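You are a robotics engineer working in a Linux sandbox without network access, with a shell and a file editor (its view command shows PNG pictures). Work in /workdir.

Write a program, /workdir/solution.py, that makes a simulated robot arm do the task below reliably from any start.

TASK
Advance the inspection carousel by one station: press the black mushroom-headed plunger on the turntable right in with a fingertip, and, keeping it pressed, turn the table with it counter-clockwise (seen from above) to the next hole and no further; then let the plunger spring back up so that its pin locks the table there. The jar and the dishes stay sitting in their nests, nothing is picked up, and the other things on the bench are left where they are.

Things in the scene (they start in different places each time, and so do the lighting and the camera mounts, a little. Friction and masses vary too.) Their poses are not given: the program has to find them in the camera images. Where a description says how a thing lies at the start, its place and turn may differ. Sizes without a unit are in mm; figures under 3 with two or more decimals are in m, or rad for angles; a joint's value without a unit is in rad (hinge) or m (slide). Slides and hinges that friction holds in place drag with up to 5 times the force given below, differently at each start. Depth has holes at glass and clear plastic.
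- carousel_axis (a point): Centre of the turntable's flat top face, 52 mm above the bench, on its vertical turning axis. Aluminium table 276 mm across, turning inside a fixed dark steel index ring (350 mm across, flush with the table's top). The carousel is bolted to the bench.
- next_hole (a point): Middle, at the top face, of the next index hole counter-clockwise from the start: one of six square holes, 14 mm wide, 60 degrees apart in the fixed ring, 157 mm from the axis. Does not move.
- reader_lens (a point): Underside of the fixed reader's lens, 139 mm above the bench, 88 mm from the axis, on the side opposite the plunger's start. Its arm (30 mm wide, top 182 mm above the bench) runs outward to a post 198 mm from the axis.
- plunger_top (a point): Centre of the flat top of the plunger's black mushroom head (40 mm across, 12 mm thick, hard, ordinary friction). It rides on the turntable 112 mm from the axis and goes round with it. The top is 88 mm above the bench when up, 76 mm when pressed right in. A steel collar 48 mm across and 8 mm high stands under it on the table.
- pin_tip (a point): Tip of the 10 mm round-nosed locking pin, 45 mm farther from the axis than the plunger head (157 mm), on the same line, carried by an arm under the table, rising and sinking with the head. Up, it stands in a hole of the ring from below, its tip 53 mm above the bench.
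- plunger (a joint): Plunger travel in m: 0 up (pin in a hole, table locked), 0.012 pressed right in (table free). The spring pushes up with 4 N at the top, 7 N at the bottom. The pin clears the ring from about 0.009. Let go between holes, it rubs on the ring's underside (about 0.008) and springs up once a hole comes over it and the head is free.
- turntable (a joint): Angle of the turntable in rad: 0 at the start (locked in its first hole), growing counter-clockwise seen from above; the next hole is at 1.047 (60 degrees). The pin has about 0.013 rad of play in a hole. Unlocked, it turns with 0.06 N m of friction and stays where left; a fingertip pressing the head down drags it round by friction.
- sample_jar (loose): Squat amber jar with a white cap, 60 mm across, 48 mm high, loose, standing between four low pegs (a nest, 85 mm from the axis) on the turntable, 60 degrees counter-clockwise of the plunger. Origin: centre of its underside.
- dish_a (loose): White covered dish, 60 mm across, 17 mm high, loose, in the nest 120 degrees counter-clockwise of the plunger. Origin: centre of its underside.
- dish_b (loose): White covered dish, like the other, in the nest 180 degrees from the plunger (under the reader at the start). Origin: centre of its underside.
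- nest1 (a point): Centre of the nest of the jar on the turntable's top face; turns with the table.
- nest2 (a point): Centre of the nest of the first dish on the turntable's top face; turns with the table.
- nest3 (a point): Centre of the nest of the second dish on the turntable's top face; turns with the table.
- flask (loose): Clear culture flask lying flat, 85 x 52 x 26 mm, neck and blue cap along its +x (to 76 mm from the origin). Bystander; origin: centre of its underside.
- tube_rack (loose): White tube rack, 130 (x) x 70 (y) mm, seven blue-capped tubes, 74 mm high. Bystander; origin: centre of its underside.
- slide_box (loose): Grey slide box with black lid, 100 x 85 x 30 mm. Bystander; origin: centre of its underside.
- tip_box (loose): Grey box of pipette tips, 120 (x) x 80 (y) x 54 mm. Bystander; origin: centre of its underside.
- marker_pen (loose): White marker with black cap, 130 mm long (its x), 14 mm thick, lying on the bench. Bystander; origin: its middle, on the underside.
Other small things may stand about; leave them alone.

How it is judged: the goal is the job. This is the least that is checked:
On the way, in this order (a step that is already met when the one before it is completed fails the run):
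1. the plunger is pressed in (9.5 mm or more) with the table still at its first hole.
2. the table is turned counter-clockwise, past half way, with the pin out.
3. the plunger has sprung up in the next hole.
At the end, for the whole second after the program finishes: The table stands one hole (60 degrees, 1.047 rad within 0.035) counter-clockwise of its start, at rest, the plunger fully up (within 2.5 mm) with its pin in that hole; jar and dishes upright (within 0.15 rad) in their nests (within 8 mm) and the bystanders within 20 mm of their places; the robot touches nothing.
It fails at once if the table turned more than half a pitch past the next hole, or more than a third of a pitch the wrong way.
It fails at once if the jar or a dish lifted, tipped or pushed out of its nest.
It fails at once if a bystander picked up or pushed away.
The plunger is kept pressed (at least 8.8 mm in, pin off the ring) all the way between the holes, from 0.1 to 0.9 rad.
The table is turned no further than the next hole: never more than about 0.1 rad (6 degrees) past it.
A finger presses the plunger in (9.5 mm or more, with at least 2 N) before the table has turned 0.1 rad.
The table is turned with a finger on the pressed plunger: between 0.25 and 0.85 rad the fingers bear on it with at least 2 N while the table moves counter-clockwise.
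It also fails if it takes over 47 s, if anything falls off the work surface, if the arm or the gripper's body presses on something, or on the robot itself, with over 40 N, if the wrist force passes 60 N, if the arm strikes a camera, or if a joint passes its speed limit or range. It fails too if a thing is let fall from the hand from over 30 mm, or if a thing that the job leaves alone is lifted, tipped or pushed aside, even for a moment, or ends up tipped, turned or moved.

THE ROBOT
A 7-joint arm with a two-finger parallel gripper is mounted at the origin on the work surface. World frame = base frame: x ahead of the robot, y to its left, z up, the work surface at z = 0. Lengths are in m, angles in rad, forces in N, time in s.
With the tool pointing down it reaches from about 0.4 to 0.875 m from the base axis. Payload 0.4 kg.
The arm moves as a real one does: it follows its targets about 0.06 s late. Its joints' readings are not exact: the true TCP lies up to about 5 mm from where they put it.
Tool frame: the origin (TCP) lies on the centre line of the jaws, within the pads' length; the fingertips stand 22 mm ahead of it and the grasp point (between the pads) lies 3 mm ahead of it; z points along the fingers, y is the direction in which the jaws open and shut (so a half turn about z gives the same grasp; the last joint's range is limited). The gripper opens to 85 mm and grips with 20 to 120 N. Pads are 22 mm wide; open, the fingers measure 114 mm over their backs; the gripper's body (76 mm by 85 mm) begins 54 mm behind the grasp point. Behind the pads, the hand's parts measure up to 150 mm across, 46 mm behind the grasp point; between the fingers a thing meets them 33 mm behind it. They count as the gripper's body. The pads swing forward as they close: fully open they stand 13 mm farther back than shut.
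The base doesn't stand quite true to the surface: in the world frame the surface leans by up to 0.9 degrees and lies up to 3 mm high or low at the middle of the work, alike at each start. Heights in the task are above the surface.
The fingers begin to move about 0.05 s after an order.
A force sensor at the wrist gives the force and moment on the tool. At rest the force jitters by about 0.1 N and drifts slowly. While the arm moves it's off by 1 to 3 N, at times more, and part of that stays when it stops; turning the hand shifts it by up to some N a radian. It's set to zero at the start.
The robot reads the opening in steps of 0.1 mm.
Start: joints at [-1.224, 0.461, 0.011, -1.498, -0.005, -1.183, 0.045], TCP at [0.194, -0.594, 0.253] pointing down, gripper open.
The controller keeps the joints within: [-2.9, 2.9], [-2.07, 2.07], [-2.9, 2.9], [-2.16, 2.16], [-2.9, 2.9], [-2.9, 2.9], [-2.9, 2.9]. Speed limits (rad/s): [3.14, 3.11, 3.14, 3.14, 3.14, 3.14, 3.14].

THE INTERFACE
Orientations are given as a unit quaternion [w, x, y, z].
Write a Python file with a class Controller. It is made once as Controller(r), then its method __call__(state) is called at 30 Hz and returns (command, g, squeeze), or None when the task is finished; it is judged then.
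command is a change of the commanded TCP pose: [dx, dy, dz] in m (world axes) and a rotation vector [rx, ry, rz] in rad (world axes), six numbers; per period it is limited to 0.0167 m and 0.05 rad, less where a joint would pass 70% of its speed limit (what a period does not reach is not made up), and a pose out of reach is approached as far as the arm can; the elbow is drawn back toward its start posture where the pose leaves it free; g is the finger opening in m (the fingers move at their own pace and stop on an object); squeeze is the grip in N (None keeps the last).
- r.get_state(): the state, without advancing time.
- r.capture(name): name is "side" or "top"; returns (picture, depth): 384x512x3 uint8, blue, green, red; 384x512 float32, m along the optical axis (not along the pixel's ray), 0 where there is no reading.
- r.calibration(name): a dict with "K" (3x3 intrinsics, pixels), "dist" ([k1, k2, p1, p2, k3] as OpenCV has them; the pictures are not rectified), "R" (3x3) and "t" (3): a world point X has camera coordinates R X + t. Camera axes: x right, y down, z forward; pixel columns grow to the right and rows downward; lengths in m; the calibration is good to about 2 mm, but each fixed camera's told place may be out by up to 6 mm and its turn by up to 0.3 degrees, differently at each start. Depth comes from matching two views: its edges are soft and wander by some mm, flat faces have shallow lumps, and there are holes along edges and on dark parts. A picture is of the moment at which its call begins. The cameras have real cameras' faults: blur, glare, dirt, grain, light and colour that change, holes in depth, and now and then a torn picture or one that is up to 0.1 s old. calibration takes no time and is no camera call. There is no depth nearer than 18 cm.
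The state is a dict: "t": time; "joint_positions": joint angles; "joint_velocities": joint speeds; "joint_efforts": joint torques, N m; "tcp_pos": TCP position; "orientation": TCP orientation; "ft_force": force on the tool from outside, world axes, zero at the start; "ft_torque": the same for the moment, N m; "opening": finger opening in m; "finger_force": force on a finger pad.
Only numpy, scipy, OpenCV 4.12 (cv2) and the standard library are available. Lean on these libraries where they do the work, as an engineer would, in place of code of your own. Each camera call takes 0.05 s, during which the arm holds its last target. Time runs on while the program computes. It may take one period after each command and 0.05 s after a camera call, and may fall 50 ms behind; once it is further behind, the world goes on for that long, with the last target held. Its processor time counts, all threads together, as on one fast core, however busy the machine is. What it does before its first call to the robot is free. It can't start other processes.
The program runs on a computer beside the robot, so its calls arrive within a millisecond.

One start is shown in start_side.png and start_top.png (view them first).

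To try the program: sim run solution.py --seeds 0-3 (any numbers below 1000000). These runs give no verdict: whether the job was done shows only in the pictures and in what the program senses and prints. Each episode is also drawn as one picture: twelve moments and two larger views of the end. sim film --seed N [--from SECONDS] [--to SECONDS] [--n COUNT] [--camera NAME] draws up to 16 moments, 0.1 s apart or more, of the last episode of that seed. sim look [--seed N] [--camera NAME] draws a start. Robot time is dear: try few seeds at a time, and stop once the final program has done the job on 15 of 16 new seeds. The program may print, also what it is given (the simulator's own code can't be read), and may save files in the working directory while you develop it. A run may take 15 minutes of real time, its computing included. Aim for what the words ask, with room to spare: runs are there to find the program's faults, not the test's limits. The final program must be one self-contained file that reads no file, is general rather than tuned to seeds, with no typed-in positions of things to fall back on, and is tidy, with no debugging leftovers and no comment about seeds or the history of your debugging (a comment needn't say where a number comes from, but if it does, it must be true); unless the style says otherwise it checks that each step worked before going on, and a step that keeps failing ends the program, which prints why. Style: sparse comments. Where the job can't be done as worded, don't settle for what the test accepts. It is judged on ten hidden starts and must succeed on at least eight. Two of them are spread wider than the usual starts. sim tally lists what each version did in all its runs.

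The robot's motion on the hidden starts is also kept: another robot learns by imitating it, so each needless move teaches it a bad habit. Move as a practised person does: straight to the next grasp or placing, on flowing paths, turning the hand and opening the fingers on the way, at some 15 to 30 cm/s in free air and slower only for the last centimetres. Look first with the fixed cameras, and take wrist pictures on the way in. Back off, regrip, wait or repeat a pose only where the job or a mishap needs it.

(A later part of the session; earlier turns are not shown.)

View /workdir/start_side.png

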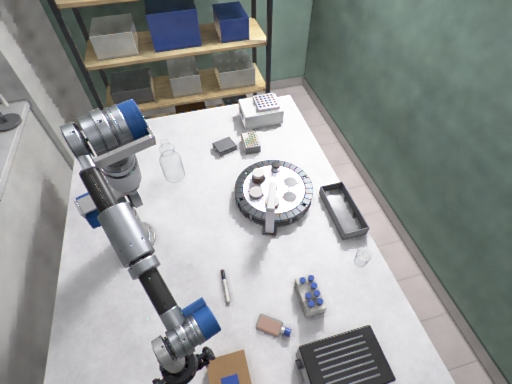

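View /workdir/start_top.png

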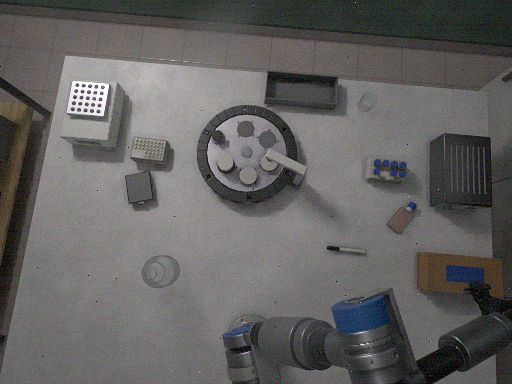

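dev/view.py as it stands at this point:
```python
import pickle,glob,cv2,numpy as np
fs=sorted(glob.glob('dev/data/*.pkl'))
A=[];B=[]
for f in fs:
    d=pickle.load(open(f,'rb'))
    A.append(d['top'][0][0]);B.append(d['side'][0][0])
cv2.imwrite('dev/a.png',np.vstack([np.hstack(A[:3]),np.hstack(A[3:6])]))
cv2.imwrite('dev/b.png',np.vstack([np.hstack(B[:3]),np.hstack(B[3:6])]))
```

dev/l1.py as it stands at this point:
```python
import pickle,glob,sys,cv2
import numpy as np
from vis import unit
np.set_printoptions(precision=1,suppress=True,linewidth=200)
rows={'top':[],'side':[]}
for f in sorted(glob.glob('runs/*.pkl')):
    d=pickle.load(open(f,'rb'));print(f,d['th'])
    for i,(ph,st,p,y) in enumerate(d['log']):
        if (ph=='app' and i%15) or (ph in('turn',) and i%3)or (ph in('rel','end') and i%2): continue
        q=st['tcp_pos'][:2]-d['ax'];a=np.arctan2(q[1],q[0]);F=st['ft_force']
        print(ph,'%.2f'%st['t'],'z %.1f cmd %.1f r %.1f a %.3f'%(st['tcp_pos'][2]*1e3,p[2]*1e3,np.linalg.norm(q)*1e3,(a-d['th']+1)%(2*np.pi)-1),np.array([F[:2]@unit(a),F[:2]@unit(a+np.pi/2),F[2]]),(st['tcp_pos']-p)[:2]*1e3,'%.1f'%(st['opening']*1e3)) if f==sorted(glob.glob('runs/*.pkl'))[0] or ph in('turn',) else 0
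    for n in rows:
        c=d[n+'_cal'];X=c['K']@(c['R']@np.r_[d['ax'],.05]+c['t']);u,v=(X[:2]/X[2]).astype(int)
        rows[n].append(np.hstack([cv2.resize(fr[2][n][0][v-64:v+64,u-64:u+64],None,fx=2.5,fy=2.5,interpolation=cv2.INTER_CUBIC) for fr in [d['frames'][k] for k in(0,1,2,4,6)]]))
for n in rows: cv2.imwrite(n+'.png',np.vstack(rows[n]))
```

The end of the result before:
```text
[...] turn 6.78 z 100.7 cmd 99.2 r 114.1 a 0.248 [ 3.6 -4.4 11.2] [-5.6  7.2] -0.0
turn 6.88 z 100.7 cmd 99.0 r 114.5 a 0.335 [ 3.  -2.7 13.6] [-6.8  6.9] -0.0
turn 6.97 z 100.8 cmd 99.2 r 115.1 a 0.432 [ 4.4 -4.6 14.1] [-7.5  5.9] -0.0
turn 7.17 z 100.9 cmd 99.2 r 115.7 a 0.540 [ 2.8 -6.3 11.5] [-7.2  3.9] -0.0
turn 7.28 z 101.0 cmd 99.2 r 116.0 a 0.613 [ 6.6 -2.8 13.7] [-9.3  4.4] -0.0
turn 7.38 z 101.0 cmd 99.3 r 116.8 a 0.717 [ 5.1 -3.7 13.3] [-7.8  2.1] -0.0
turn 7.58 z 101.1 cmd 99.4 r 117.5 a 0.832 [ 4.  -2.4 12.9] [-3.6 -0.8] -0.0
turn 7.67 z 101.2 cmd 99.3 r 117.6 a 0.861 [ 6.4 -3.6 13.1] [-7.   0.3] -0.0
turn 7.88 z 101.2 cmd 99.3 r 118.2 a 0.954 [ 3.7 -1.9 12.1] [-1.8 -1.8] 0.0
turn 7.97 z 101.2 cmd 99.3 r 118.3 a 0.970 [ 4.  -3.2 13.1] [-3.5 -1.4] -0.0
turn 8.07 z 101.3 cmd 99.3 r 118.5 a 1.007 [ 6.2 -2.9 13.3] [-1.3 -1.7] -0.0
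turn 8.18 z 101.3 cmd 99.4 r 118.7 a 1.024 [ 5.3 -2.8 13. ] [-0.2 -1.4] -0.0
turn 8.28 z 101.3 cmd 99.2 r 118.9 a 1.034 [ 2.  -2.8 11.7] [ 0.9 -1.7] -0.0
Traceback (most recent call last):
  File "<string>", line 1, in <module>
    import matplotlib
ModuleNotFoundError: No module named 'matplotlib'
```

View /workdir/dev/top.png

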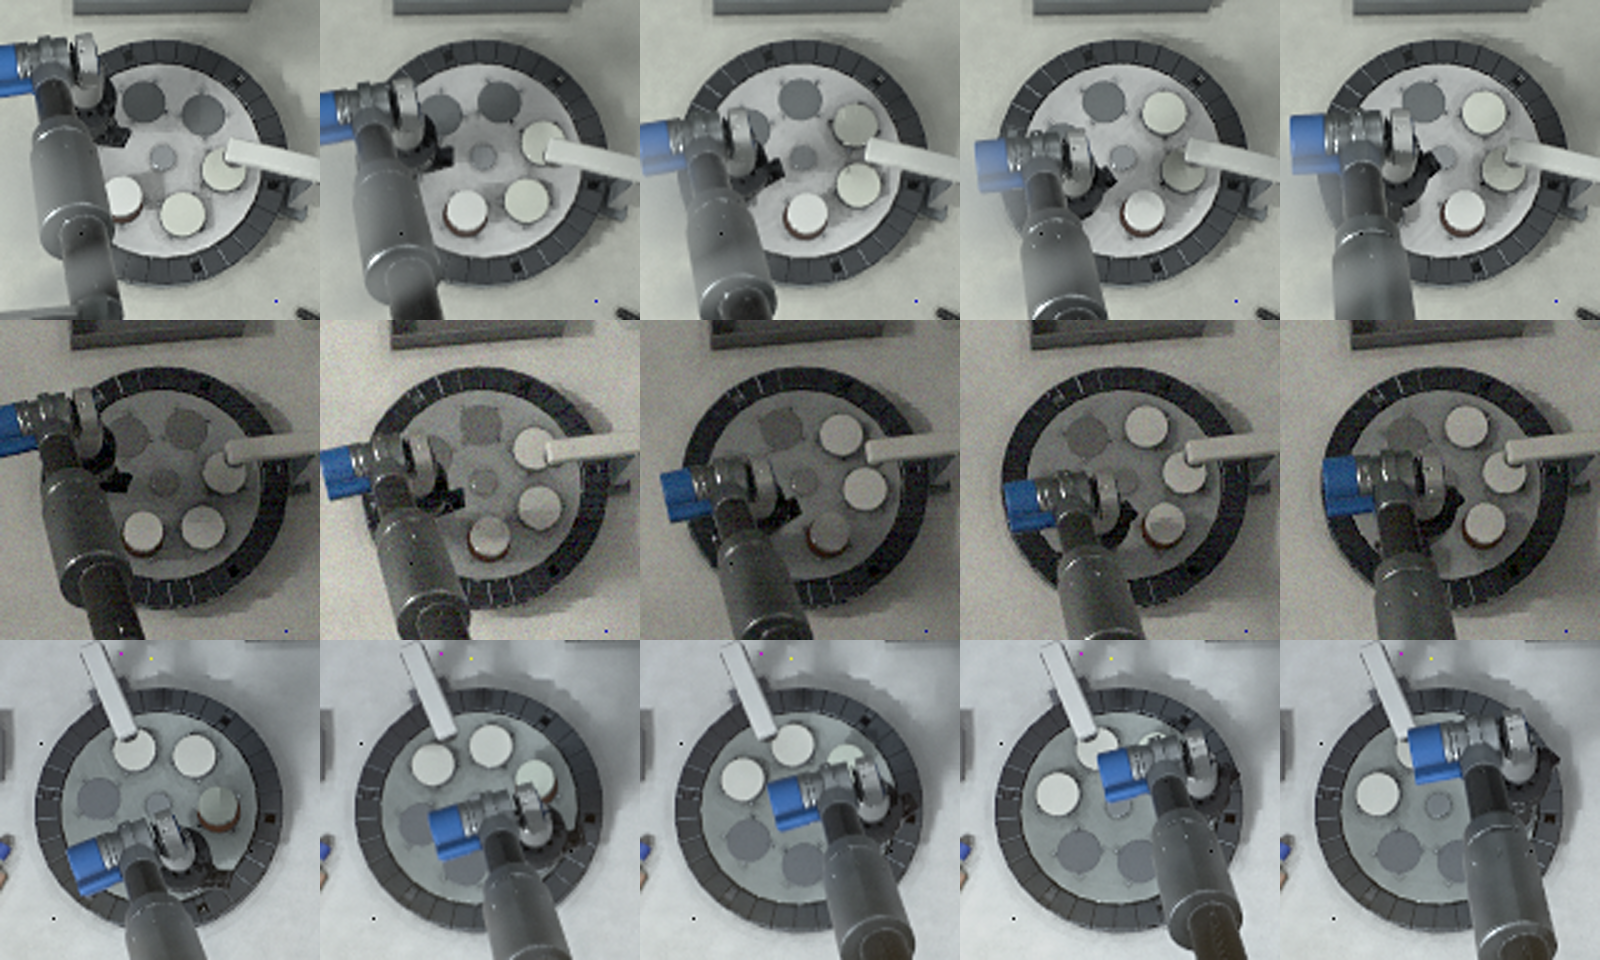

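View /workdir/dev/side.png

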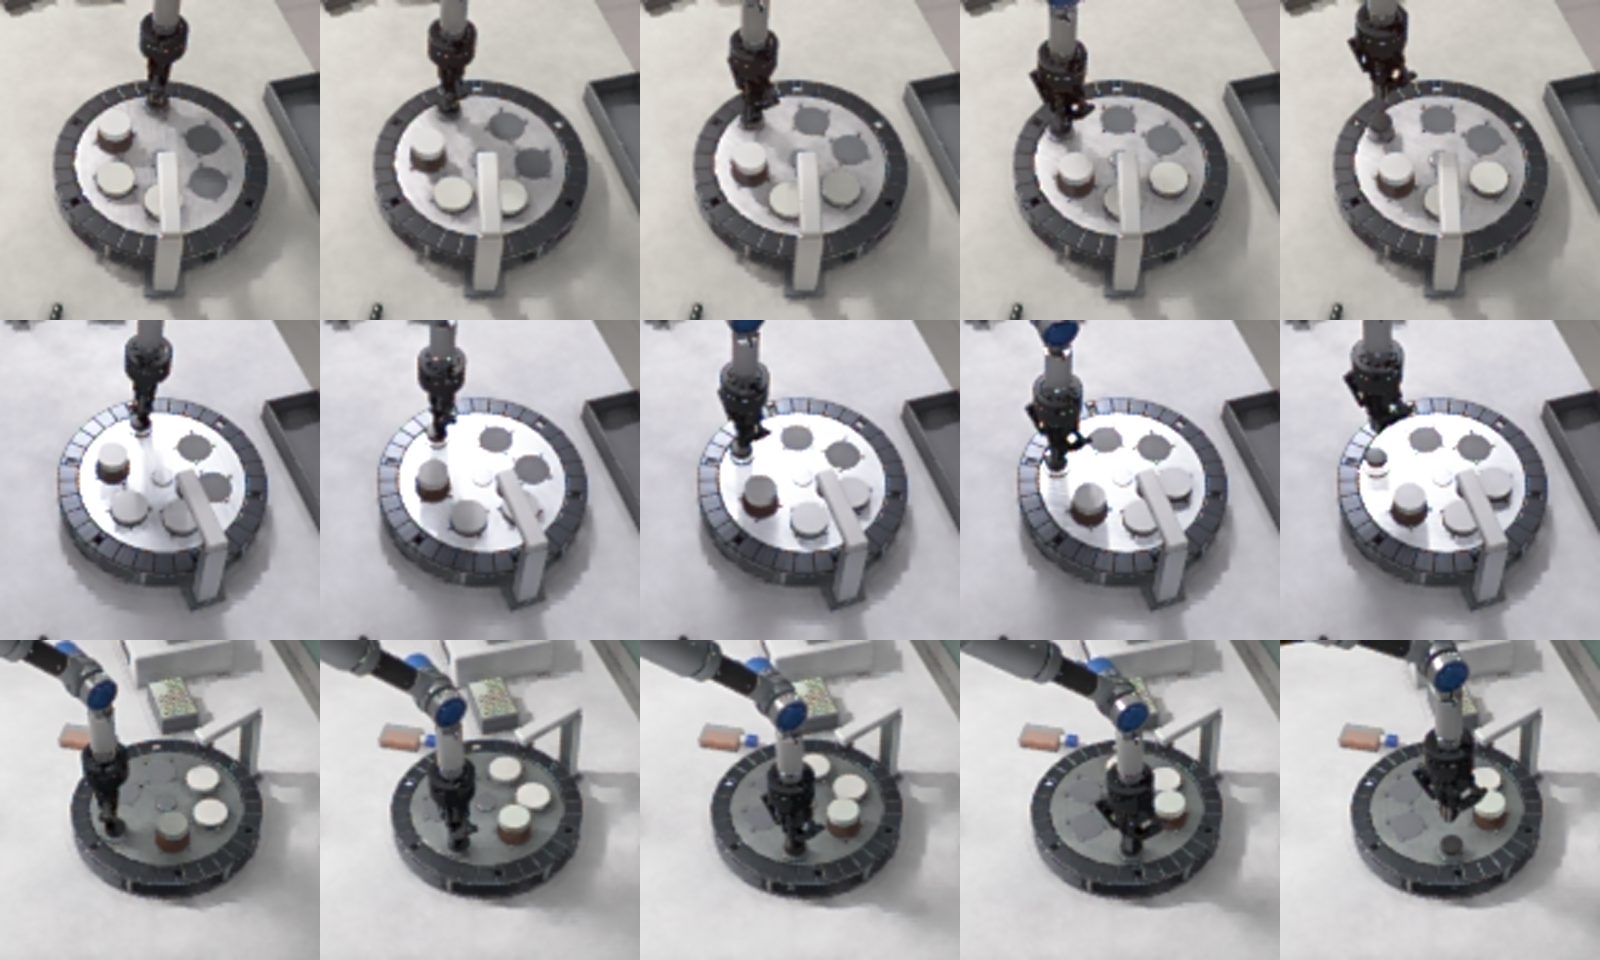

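```bash
cd /workdir; cat > solution.py <<'E'
"""Advance the inspection carousel by one station.

The fixed cameras find the carousel. The shut fingertips press the plunger home under force
control and carry it round until the cameras see the table at the next hole; the spring is
then felt to follow the fingers all the way up.
"""
import cv2
import numpy as np
from scipy.ndimage import map_coordinates
from scipy.optimize import least_squares
from scipy.spatial.transform import Rotation

cv2.setNumThreads(1)

DT = 1 / 30
TIME_LIMIT = 42.0
PITCH = np.pi / 3
TABLE_Z, TABLE_R, RING_R = 0.052, 0.138, 0.175
HEAD_Z, HEAD_ORBIT, HEAD_R, TRAVEL = 0.088, 0.112, 0.020, 0.012
READER_Z = 0.182
NEST_ORBIT = 0.085
# Round faces: station, orbit, radius, height, +1 if lighter than the surroundings, else -1.
RIM = np.array([(0, 0.0, TABLE_R, TABLE_Z, 1)])
NESTS = np.array([
    (1, NEST_ORBIT, 0.0265, TABLE_Z + 0.048, 1),
    (2, NEST_ORBIT, 0.030, TABLE_Z + 0.017, 1),
    (3, NEST_ORBIT, 0.030, TABLE_Z + 0.017, 1),
    (4, NEST_ORBIT, 0.031, TABLE_Z, -1),
    (5, NEST_ORBIT, 0.031, TABLE_Z, -1),
])
CELL = 0.005
MAP_ORIGIN, MAP_SHAPE = np.array([0.1, -0.8]), (190, 320)

TIP = 0.022
GRIP = 40.0
TOUCH_FORCE, BOTTOM_FORCE, HOLD_FORCE = 2.0, 10.0, 14.0
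CRUISE_SPEED, PRESS_SPEED, RELEASE_SPEED, TURN_SPEED = 0.28, 0.04, 0.025, 0.85
HOVER = 0.015
ALIGNED = 0.006


class Failure(Exception):
    pass


def unit(angle):
    return np.stack([np.cos(angle), np.sin(angle)], -1)


def bearing(xy):
    return np.arctan2(xy[1], xy[0])


def wrap(angle):
    return (angle + np.pi) % (2 * np.pi) - np.pi


class View:
    """A fixed camera, with its own estimate of the bench and of the carousel's starting pose."""

    def __init__(self, robot, name):
        self.robot, self.name = robot, name
        cal = robot.calibration(name)
        self.K, self.dist, self.R, self.t = (np.asarray(cal[k], float) for k in ("K", "dist", "R", "t"))
        self.eye = -self.R.T @ self.t
        self.axis = self.start = None
        pictures, depths = zip(*(robot.capture(name) for _ in range(3)))
        depth = np.sort(depths, axis=0)[1]
        self.load(np.sort(pictures, axis=0)[1], depth)
        self.map_heights(depth)

    def load(self, picture, depth):
        grey = cv2.cvtColor(picture, cv2.COLOR_BGR2GRAY).astype(np.float32)
        self.shade = np.log(cv2.GaussianBlur(grey, (0, 0), 0.6) + 20)
        self.nearest = cv2.erode(np.where(depth > 0, depth, 9).astype(np.float32), np.ones((5, 5)))

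    def map_heights(self, depth):
        v, u = np.nonzero(depth)
        rays = cv2.undistortPoints(np.c_[u, v].astype(np.float32)[:, None], self.K, self.dist)[:, 0]
        cloud = (np.c_[rays, np.ones(len(u))] * depth[v, u, None] - self.t) @ self.R
        cells = np.rint((cloud[:, :2] - MAP_ORIGIN) / CELL).astype(int)
        keep = np.all((cells >= 0) & (cells < MAP_SHAPE), axis=1) & (np.abs(cloud[:, 2] - 0.1) < 0.15)
        z, cells = cloud[keep, 2], cells[keep]
        design = np.c_[cloud[keep, :2], np.ones(len(z))]
        plane = np.zeros(3)
        for band in (0.03, 0.015, 0.008, 0.006):
            flat = np.flatnonzero(np.abs(z - design @ plane) < band)[::7]
            plane = np.linalg.lstsq(design[flat], z[flat], rcond=None)[0]
        self.slope = plane[:2]
        heights = np.full(MAP_SHAPE, -1.0)
        np.maximum.at(heights, tuple(cells.T), z - design @ plane)
        self.heights = np.where(heights < -0.5, cv2.dilate(heights, np.ones((2, 2))), heights)

    def sample(self, offset, z):
        """Log brightness and visibility of points given relative to the axis."""
        points = np.concatenate([self.axis + offset, (z + offset @ self.slope)[..., None]], -1)
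        x, y, depth = np.moveaxis(points @ self.R.T + self.t, -1, 0)
        x, y = x / depth, y / depth
        k1, k2, p1, p2, k3 = self.dist
        r2 = x * x + y * y
        radial = 1 + r2 * (k1 + r2 * (k2 + r2 * k3))
        u = self.K[0, 0] * (x * radial + 2 * p1 * x * y + p2 * (r2 + 2 * x * x)) + self.K[0, 2]
        v = self.K[1, 1] * (y * radial + 2 * p2 * x * y + p1 * (r2 + 2 * y * y)) + self.K[1, 2]
        visible = map_coordinates(self.nearest, [v, u], order=0) > depth - 0.06
        return map_coordinates(self.shade, [v, u], order=1), visible

    def contrast(self, faces, angle, normals, grow):
        """Signed step across the faces' outlines; indexed by face, normal, then `angle` or `grow`."""
        station, orbit, radius, z, sign = faces.T[:, :, None, None]
        centre = orbit[..., None] * unit(angle + station * PITCH)
        (inside, seen_in), (outside, seen_out) = (
            self.sample(centre + (radius + grow + side)[..., None] * normals[:, None], z)
            for side in (-0.002, 0.002))
        # Where a raised face shows much of its wall, its outline is ambiguous.
        facing = normals @ (self.eye[:2] - self.axis) / self.eye[2]
        walled = (z > TABLE_Z) & (facing[:, None] > 0.35)
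        return sign * (inside - outside) * (seen_in & seen_out & ~walled)

    def fit(self, faces, angle, reach, free_axis=False):
        """Fit the outlines to edges within `reach`; returns the angle and its standard error."""
        normals = unit(np.linspace(0, 2 * np.pi, 48, endpoint=False))
        grow = np.linspace(-reach, reach, 25)
        step = self.contrast(faces, angle, normals, grow)
        peak = step.argmax(axis=2)
        face, ray = np.nonzero((step.max(axis=2) > 0.03) & (peak > 0) & (peak < len(grow) - 1))
        if len(face) < 20:
            return angle, np.inf
        step = step[face, ray]
        strength = step.max(axis=1)
        ridge = np.maximum(step - 0.7 * strength[:, None], 0)
        miss = ridge @ grow / ridge.sum(axis=1) * 1000
        weight = np.sqrt(np.minimum(strength / 0.2, 1))
        swing = faces[face, 1] * np.sum(normals[ray] * unit(angle + faces[face, 0] * PITCH + np.pi / 2), axis=1)
        # Unknowns in mm: swing of the nests, shift of the axis, each face's apparent radius.
        design = np.c_[swing / NEST_ORBIT, normals[ray] * free_axis, np.eye(len(faces))[face]] * weight[:, None]
        design = np.vstack([design, np.eye(design.shape[1])[1:] * 0.7])
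        target = np.r_[miss * weight, np.zeros(design.shape[1] - 1)]
        x = np.linalg.lstsq(design, target, rcond=None)[0]
        result = least_squares(lambda p: design @ p - target, x, jac=lambda p: design.copy(),
                               loss="cauchy", f_scale=0.7, xtol=1e-3, max_nfev=20)
        self.axis = self.axis + result.x[1:3] / 1000
        support = np.sum(design[:, 0] ** 2 * (np.abs(result.fun) < 1))
        return angle + result.x[0] / 1000 / NEST_ORBIT, 0.001 / NEST_ORBIT / np.sqrt(support + 1e-6)

    def search(self, angles):
        normals = unit(np.linspace(0, 2 * np.pi, 20, endpoint=False))
        score = np.tanh(self.contrast(NESTS, angles, normals, 0.0) / 0.15).sum(axis=(0, 1))
        return angles[score.argmax()]

    def register(self, axis, angle):
        self.axis = axis
        for reach in (0.018, 0.008):
            self.fit(RIM, angle, reach, free_axis=True)
        angle = self.search(angle + np.arange(-0.2, 0.2, 0.01))
        for reach in (0.005, 0.004):
            angle, self.error = self.fit(np.vstack([RIM, NESTS]), angle, reach, free_axis=True)
        self.start = angle

    def table_turn(self):
        """The table's turn from its start in a new picture, or None if too little shows."""
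        self.load(*self.robot.capture(self.name))
        angle = self.search(self.start + np.arange(-0.2, PITCH + 0.3, 0.02))
        for reach in (0.005, 0.004):
            angle, error = self.fit(NESTS, angle, reach)
        self.last_error = error
        return angle - self.start if max(error, self.error) < 0.005 else None


def match_heights(views):
    """Rough axis and plunger bearing from the height maps, and how well the shapes match."""
    distance = np.hypot(*np.mgrid[-42:43, -42:43]) * CELL
    kernel = (distance < RING_R - CELL) * 1.0 - ((distance > RING_R + CELL) & (distance < RING_R + 7 * CELL))
    level = sum((np.abs(v.heights - TABLE_Z - 0.005) < 0.02) * 1.0 for v in views)
    score = cv2.filter2D(level, -1, kernel, borderType=cv2.BORDER_CONSTANT)
    axis = MAP_ORIGIN + CELL * np.array(np.unravel_index(score.argmax(), score.shape))

    spots = np.vstack([[0, 0], 0.35 * unit(np.arange(6) * PITCH), 0.7 * unit(np.arange(12) * PITCH / 2)])
    angles = np.radians(np.arange(0, 360, 1.5))
    parts = [(0, HEAD_ORBIT, HEAD_R, HEAD_Z), *NESTS[:, :4], (3, 0.12, 0.015, READER_Z), (3, 0.17, 0.015, READER_Z)]
    match = []
    for station, orbit, radius, z in parts:
        xy = axis + orbit * unit(angles + station * PITCH)[:, None] + radius * spots
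        for view in views:
            height = map_coordinates(view.heights, np.moveaxis((xy - MAP_ORIGIN) / CELL, -1, 0), order=0)
            match.append(np.exp(-((height - z) / 0.012) ** 2).mean(axis=1))
    match = np.mean(match, axis=0)
    return axis, angles[match.argmax()], match.max()


def triangulate(views):
    """The axis nearest to all lines of sight, at about the table's height."""
    rows, values = [np.array([[0, 0, 1.5]])], [[1.5 * TABLE_Z]]
    for view in views:
        ray = np.r_[view.axis, TABLE_Z] - view.eye
        across = np.eye(3) - np.outer(ray, ray) / (ray @ ray)
        rows.append(across)
        values.append(across @ view.eye)
    return np.linalg.lstsq(np.vstack(rows), np.concatenate(values), rcond=None)[0][:2]


class Controller:
    def __init__(self, r):
        self.robot = r
        self.plan = self.run()

    def __call__(self, state):
        self.state = state
        try:
            if state["t"] > TIME_LIMIT:
                raise Failure("out of time")
            return next(self.plan, None)
        except Failure as why:
            print(f"Stopped: {why}.")
            return None

    @property
    def tcp(self):
        return np.asarray(self.state["tcp_pos"])

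    @property
    def force(self):
        return np.asarray(self.state["ft_force"]) - self.tare

    def move(self, shift, spin=0.0):
        self.target = self.target + shift
        self.yaw += spin
        return np.r_[shift, 0, 0, spin], 0.0, GRIP

    def run(self):
        self.locate()
        self.target = self.tcp
        self.yaw = bearing(Rotation.from_quat(self.state["orientation"], scalar_first=True).apply([1, 0, 0]))
        yield from self.approach()
        turned = 0.0
        # If the pin will not seat where the cameras put the hole, try to either side.
        for attempt, aim in enumerate(PITCH + np.array([0, 0, -0.025, 0.025])):
            if attempt:
                yield from self.hover(turned)
            try:
                yield from self.press(locked=turned < 0.05)
                yield from self.turn(turned, aim)
                trouble = None
            except Failure as why:
                trouble = str(why)
            rise = yield from self.release(steer=trouble is None)
            if trouble is None and rise < TRAVEL - 0.0025:
                trouble = f"the plunger came up only {rise * 1000:.1f} mm"
            if trouble is None:
                break
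            print(f"Attempt {attempt + 1} failed: {trouble}.")
            turned = self.look(tries=3)
        else:
            raise Failure("the table could not be brought to lock in the next hole")
        yield from self.follow(self.target + np.array([[0, 0, 0], [0, 0, 0.04]]), 0.0, RELEASE_SPEED, 0.01)
        turned = self.look(tries=3)
        if abs(turned - PITCH) > 0.035:
            raise Failure(f"the table is seen at {turned:.3f} rad, not at the next hole")
        print(f"Done: the table turned {turned:.3f} rad and the plunger sprang up {rise * 1000:.1f} mm.")

    def locate(self):
        for _ in range(3):
            views = [View(self.robot, name) for name in ("top", "side")]
            axis, angle, match = match_heights(views)
            if match < 0.5:
                continue
            for view in views:
                view.register(axis, angle)
            self.views = [v for v in views if v.error < 0.005 and np.linalg.norm(v.axis - axis) < 0.025]
            if self.views:
                self.axis, self.start = triangulate(self.views), self.views[0].start
                return
        raise Failure("the carousel was not found")

    def look(self, tries=2):
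        for view in self.views * tries:
            turned = view.table_turn()
            if turned is not None:
                return turned
        raise Failure("the cameras cannot see the table's turn")

    def above_head(self, turned):
        return np.r_[self.axis + HEAD_ORBIT * unit(self.start + turned), HEAD_Z + TIP + HOVER]

    def follow(self, path, spin, speed, end_speed):
        arc = np.r_[0, np.cumsum(np.linalg.norm(np.diff(path, axis=0), axis=1))]
        done, yaw = 0.0, self.yaw
        while done < arc[-1]:
            speed = min(speed + 0.6 * DT, CRUISE_SPEED, np.sqrt(end_speed ** 2 + 0.8 * (arc[-1] - done)))
            done += speed * DT
            point = np.array([np.interp(done, arc, column) for column in path.T])
            yield self.move(point - self.target, yaw + spin * min(done / arc[-1] / 0.9, 1) - self.yaw)

    def approach(self):
        """Swing round the base above the reader and curve down onto the plunger."""
        goal = self.above_head(0.0)
        first, last = (np.array([np.hypot(*p[:2]), bearing(p), p[2]]) for p in (self.target, goal))
        corner = np.r_[last[:2], READER_Z + TIP + 0.05]
        on_way = np.r_[0.3 * first[:2] + 0.7 * last[:2], corner[2]]
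        u = np.linspace(0, 1, 200)[:, None]
        polar = (1 - u) ** 3 * first + 3 * u * (1 - u) ** 2 * on_way + 3 * u ** 2 * (1 - u) * corner + u ** 3 * last
        path = np.c_[polar[:, :1] * unit(polar[:, 1]), polar[:, 2]]
        yield from self.follow(path, wrap(bearing(goal) - PITCH / 2 - self.yaw), 0.0, PRESS_SPEED)

    def hover(self, turned):
        goal = self.above_head(turned)
        lifted = np.r_[self.target[:2], goal[2]]
        yield from self.follow(np.array([self.target, lifted, goal]), 0.0, 0.0, 0.01)

    def press(self, locked):
        """Go down until the plunger's stop is felt."""
        readings = []
        touched = self.tcp[2]
        while True:
            if len(readings) < 7:
                readings.append(self.state["ft_force"])
                self.tare = np.median(readings, axis=0)
            self.bottom = self.tcp[2]
            if self.force[2] < TOUCH_FORCE:
                touched = self.bottom
            if self.force[2] > BOTTOM_FORCE:
                break
            if self.bottom < HEAD_Z + TIP - TRAVEL - 0.012:
                raise Failure("the fingers missed the plunger")
            left = (TRAVEL if locked else TRAVEL / 3) - (touched - self.bottom)
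            yield self.move([0, 0, -np.clip(5 * left, 0.01, PRESS_SPEED) * DT])
        if locked and touched - self.bottom < 0.0095:
            raise Failure(f"the plunger went in only {(touched - self.bottom) * 1000:.1f} mm")

    def swept(self, position):
        return wrap(bearing(position[:2] - self.axis) - self.start)

    def glide(self, rate, climb):
        """One step round the axis, giving way to any radial force."""
        middle = bearing(self.target[:2] - self.axis) + rate * DT / 2
        push = self.force[:2] @ unit(bearing(self.tcp[:2] - self.axis))
        give = np.clip(0.002 * (push - np.clip(push, -1.5, 1.5)), -0.01, 0.01)
        velocity = HEAD_ORBIT * rate * unit(middle + np.pi / 2) + give * unit(middle)
        return self.move(np.r_[velocity, climb] * DT, rate * DT)

    def turn(self, turned, aim):
        """Carry the pressed plunger round, steering the last stretch by sight."""
        self.stop_at = nominal = self.swept(self.tcp) + aim - turned
        rate, wait = 0.0, 0
        while True:
            left = self.stop_at - self.swept(self.tcp)
            wait -= 1
            if left < 0.2 and wait <= 0:
                expected = self.stop_at
                self.stop_at = self.swept(self.tcp) + aim - self.look()
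                if abs(self.stop_at - nominal) > 0.2:
                    raise Failure("the fingers slipped on the plunger")
                left, wait = self.stop_at - self.swept(self.tcp), 5
                if abs(left) < ALIGNED and abs(self.stop_at - expected) < ALIGNED:
                    self.bottom = self.tcp[2]
                    return
            rate = np.clip(3.5 * left, -0.2, min(TURN_SPEED, max(rate, 0) + 2.5 * DT))
            yield self.glide(rate, np.clip(0.001 * (self.force[2] - HOLD_FORCE), -0.005, 0.005))

    def release(self, steer):
        """Lift off slowly; returns how far the plunger followed the fingers up."""
        heights, forces = [], []
        while self.tcp[2] < self.bottom + TRAVEL + 0.005:
            heights.append(self.tcp[2] - self.bottom)
            forces.append(self.force[2])
            steering = steer and heights[-1] < TRAVEL / 2
            yield self.glide(3.5 * (self.stop_at - self.swept(self.tcp)) if steering else 0.0, RELEASE_SPEED)
        loaded = np.array(forces) - np.median(forces[-4:]) > TOUCH_FORCE
        # The split that best divides loaded samples from free ones is the lift-off.
        last = np.argmax(np.cumsum(loaded - 0.5))
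        return np.mean(heights[last:last + 2])
E
cat > dev/t3.py <<'E'
import pickle,glob,time,sys
sys.path.insert(0,'..')
from solution import *
class R:
    def __init__(s,d): s.d=d; s.q={n:list(d[n]) for n in('top','side')}
    def calibration(s,n): return s.d[n+'_cal']
    def capture(s,n): return s.q[n].pop(0)
for f in sorted(glob.glob('data/*.pkl'))+sorted(glob.glob('runs/*.pkl')):
    d=pickle.load(open(f,'rb'));t=time.time();r=R(d);c=Controller(r);c.locate()
    print('%.2f'%(time.time()-t),c.axis.round(4),[(v.name,v.axis.round(4),round(v.start,4),round(v.error,4)) for v in c.views])
    for a,st,sh in d.get('frames',[]):
        o=[]
        for v in c.views:
            r.q[v.name].append(sh[v.name]);t=time.time();x=v.table_turn();o+=['%s %.4f (%.4f) %.0fms'%(v.name,x if x is not None else np.nan,v.last_error,1e3*(time.time()-t))]
        print('     %.3f'%c.swept(st['tcp_pos']),o)
E
cd dev; python3 t3.py | sed 's/np.float64//g'
```

```text
0.22 [0.5651 0.1638] [('top', array([0.5609, 0.1682]), (3.5117), (0.0014)), ('side', array([0.5678, 0.1553]), (3.5158), (0.0018))]
0.19 [ 0.5974 -0.0881] [('top', array([ 0.6012, -0.0888]), (1.3066), (0.0013)), ('side', array([ 0.5938, -0.0879]), (1.3072), (0.0018))]
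0.18 [ 0.5734 -0.1338] [('top', array([ 0.573, -0.135]), (2.437), (0.0013)), ('side', array([ 0.5743, -0.1319]), (2.4542), (0.0024))]
0.22 [ 0.607 -0.081] [('top', array([ 0.606 , -0.0842]), (1.5968), (0.0013)), ('side', array([ 0.6091, -0.0759]), (1.5918), (0.0019))]
0.22 [ 0.5793 -0.0298] [('top', array([ 0.5798, -0.0283]), (1.2886), (0.0013)), ('side', array([ 0.5782, -0.0326]), (1.3014), (0.0017))]
0.20 [0.5799 0.0711] [('top', array([0.5805, 0.0688]), (1.8899), (0.0012)), ('side', array([0.5802, 0.0753]), (1.8907), (0.0027))]
0.15 [ 0.5974 -0.0881] [('top', array([ 0.6012, -0.0888]), (1.3066), (0.0013)), ('side', array([ 0.5938, -0.0878]), (1.3068), (0.0018))]
     0.012 ['top 0.0118 (0.0013) 9ms', 'side 0.0149 (0.0017) 11ms']
     0.461 ['top 0.4612 (0.0013) 9ms', 'side 0.4728 (0.0016) 9ms']
     0.783 ['top 0.7796 (0.0013) 9ms', 'side 0.7920 (0.0018) 9ms']
     0.917 ['top 0.9110 (0.0014) 8ms', 'side 0.9502 (0.0017) 8ms']
     1.057 ['top 1.0522 (0.0014) 9ms', 'side 1.0559 (0.0017) 9ms']
     1.063 ['top 1.0532 (0.0014) 9ms', 'side 1.0619 (0.0018) 9ms']
     1.055 ['top 1.0585 (0.0015) 9ms', 'side 1.0613 (0.0016) 8ms']
0.16 [ 0.607 -0.081] [('top', array([ 0.606 , -0.0842]), (1.5968), (0.0013)), ('side', array([ 0.6092, -0.0759]), (1.5924), (0.0018))]
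     -0.003 ['top 0.0074 (0.0013) 10ms', 'side 0.0100 (0.0019) 9ms']
     0.435 ['top 0.4464 (0.0015) 10ms', 'side 0.4315 (0.0020) 9ms']
     0.757 ['top 0.7722 (0.0016) 11ms', 'side 0.8200 (0.0020) 9ms']
     0.894 ['top 0.9154 (0.0015) 10ms', 'side 0.9543 (0.0020) 9ms']
     1.035 ['top 1.0603 (0.0015) 9ms', 'side 1.0614 (0.0020) 9ms']
     1.040 ['top 1.0670 (0.0014) 9ms', 'side 1.0701 (0.0021) 9ms']
     1.039 ['top 1.0626 (0.0015) 9ms', 'side 1.0621 (0.0019) 8ms']
0.18 [0.5651 0.1638] [('top', array([0.5609, 0.1682]), (3.5117), (0.0014)), ('side', array([0.5677, 0.1553]), (3.516), (0.0018))]
     0.012 ['top -0.0022 (0.0016) 9ms', 'side 0.0021 (0.0020) 8ms']
     0.472 ['top 0.4360 (0.0015) 8ms', 'side 0.4808 (0.0020) 8ms']
     0.782 ['top 0.7410 (0.0014) 8ms', 'side 0.7428 (0.0024) 9ms']
     0.917 ['top 0.8761 (0.0015) 9ms', 'side 0.8481 (0.0022) 8ms']
     1.043 ['top 1.0009 (0.0015) 8ms', 'side 1.0120 (0.0033) 8ms']
     1.043 ['top 1.0008 (0.0015) 8ms', 'side 1.0146 (0.0031) 8ms']
     1.038 ['top 1.0007 (0.0017) 8ms', 'side 0.9986 (0.0032) 8ms']
```

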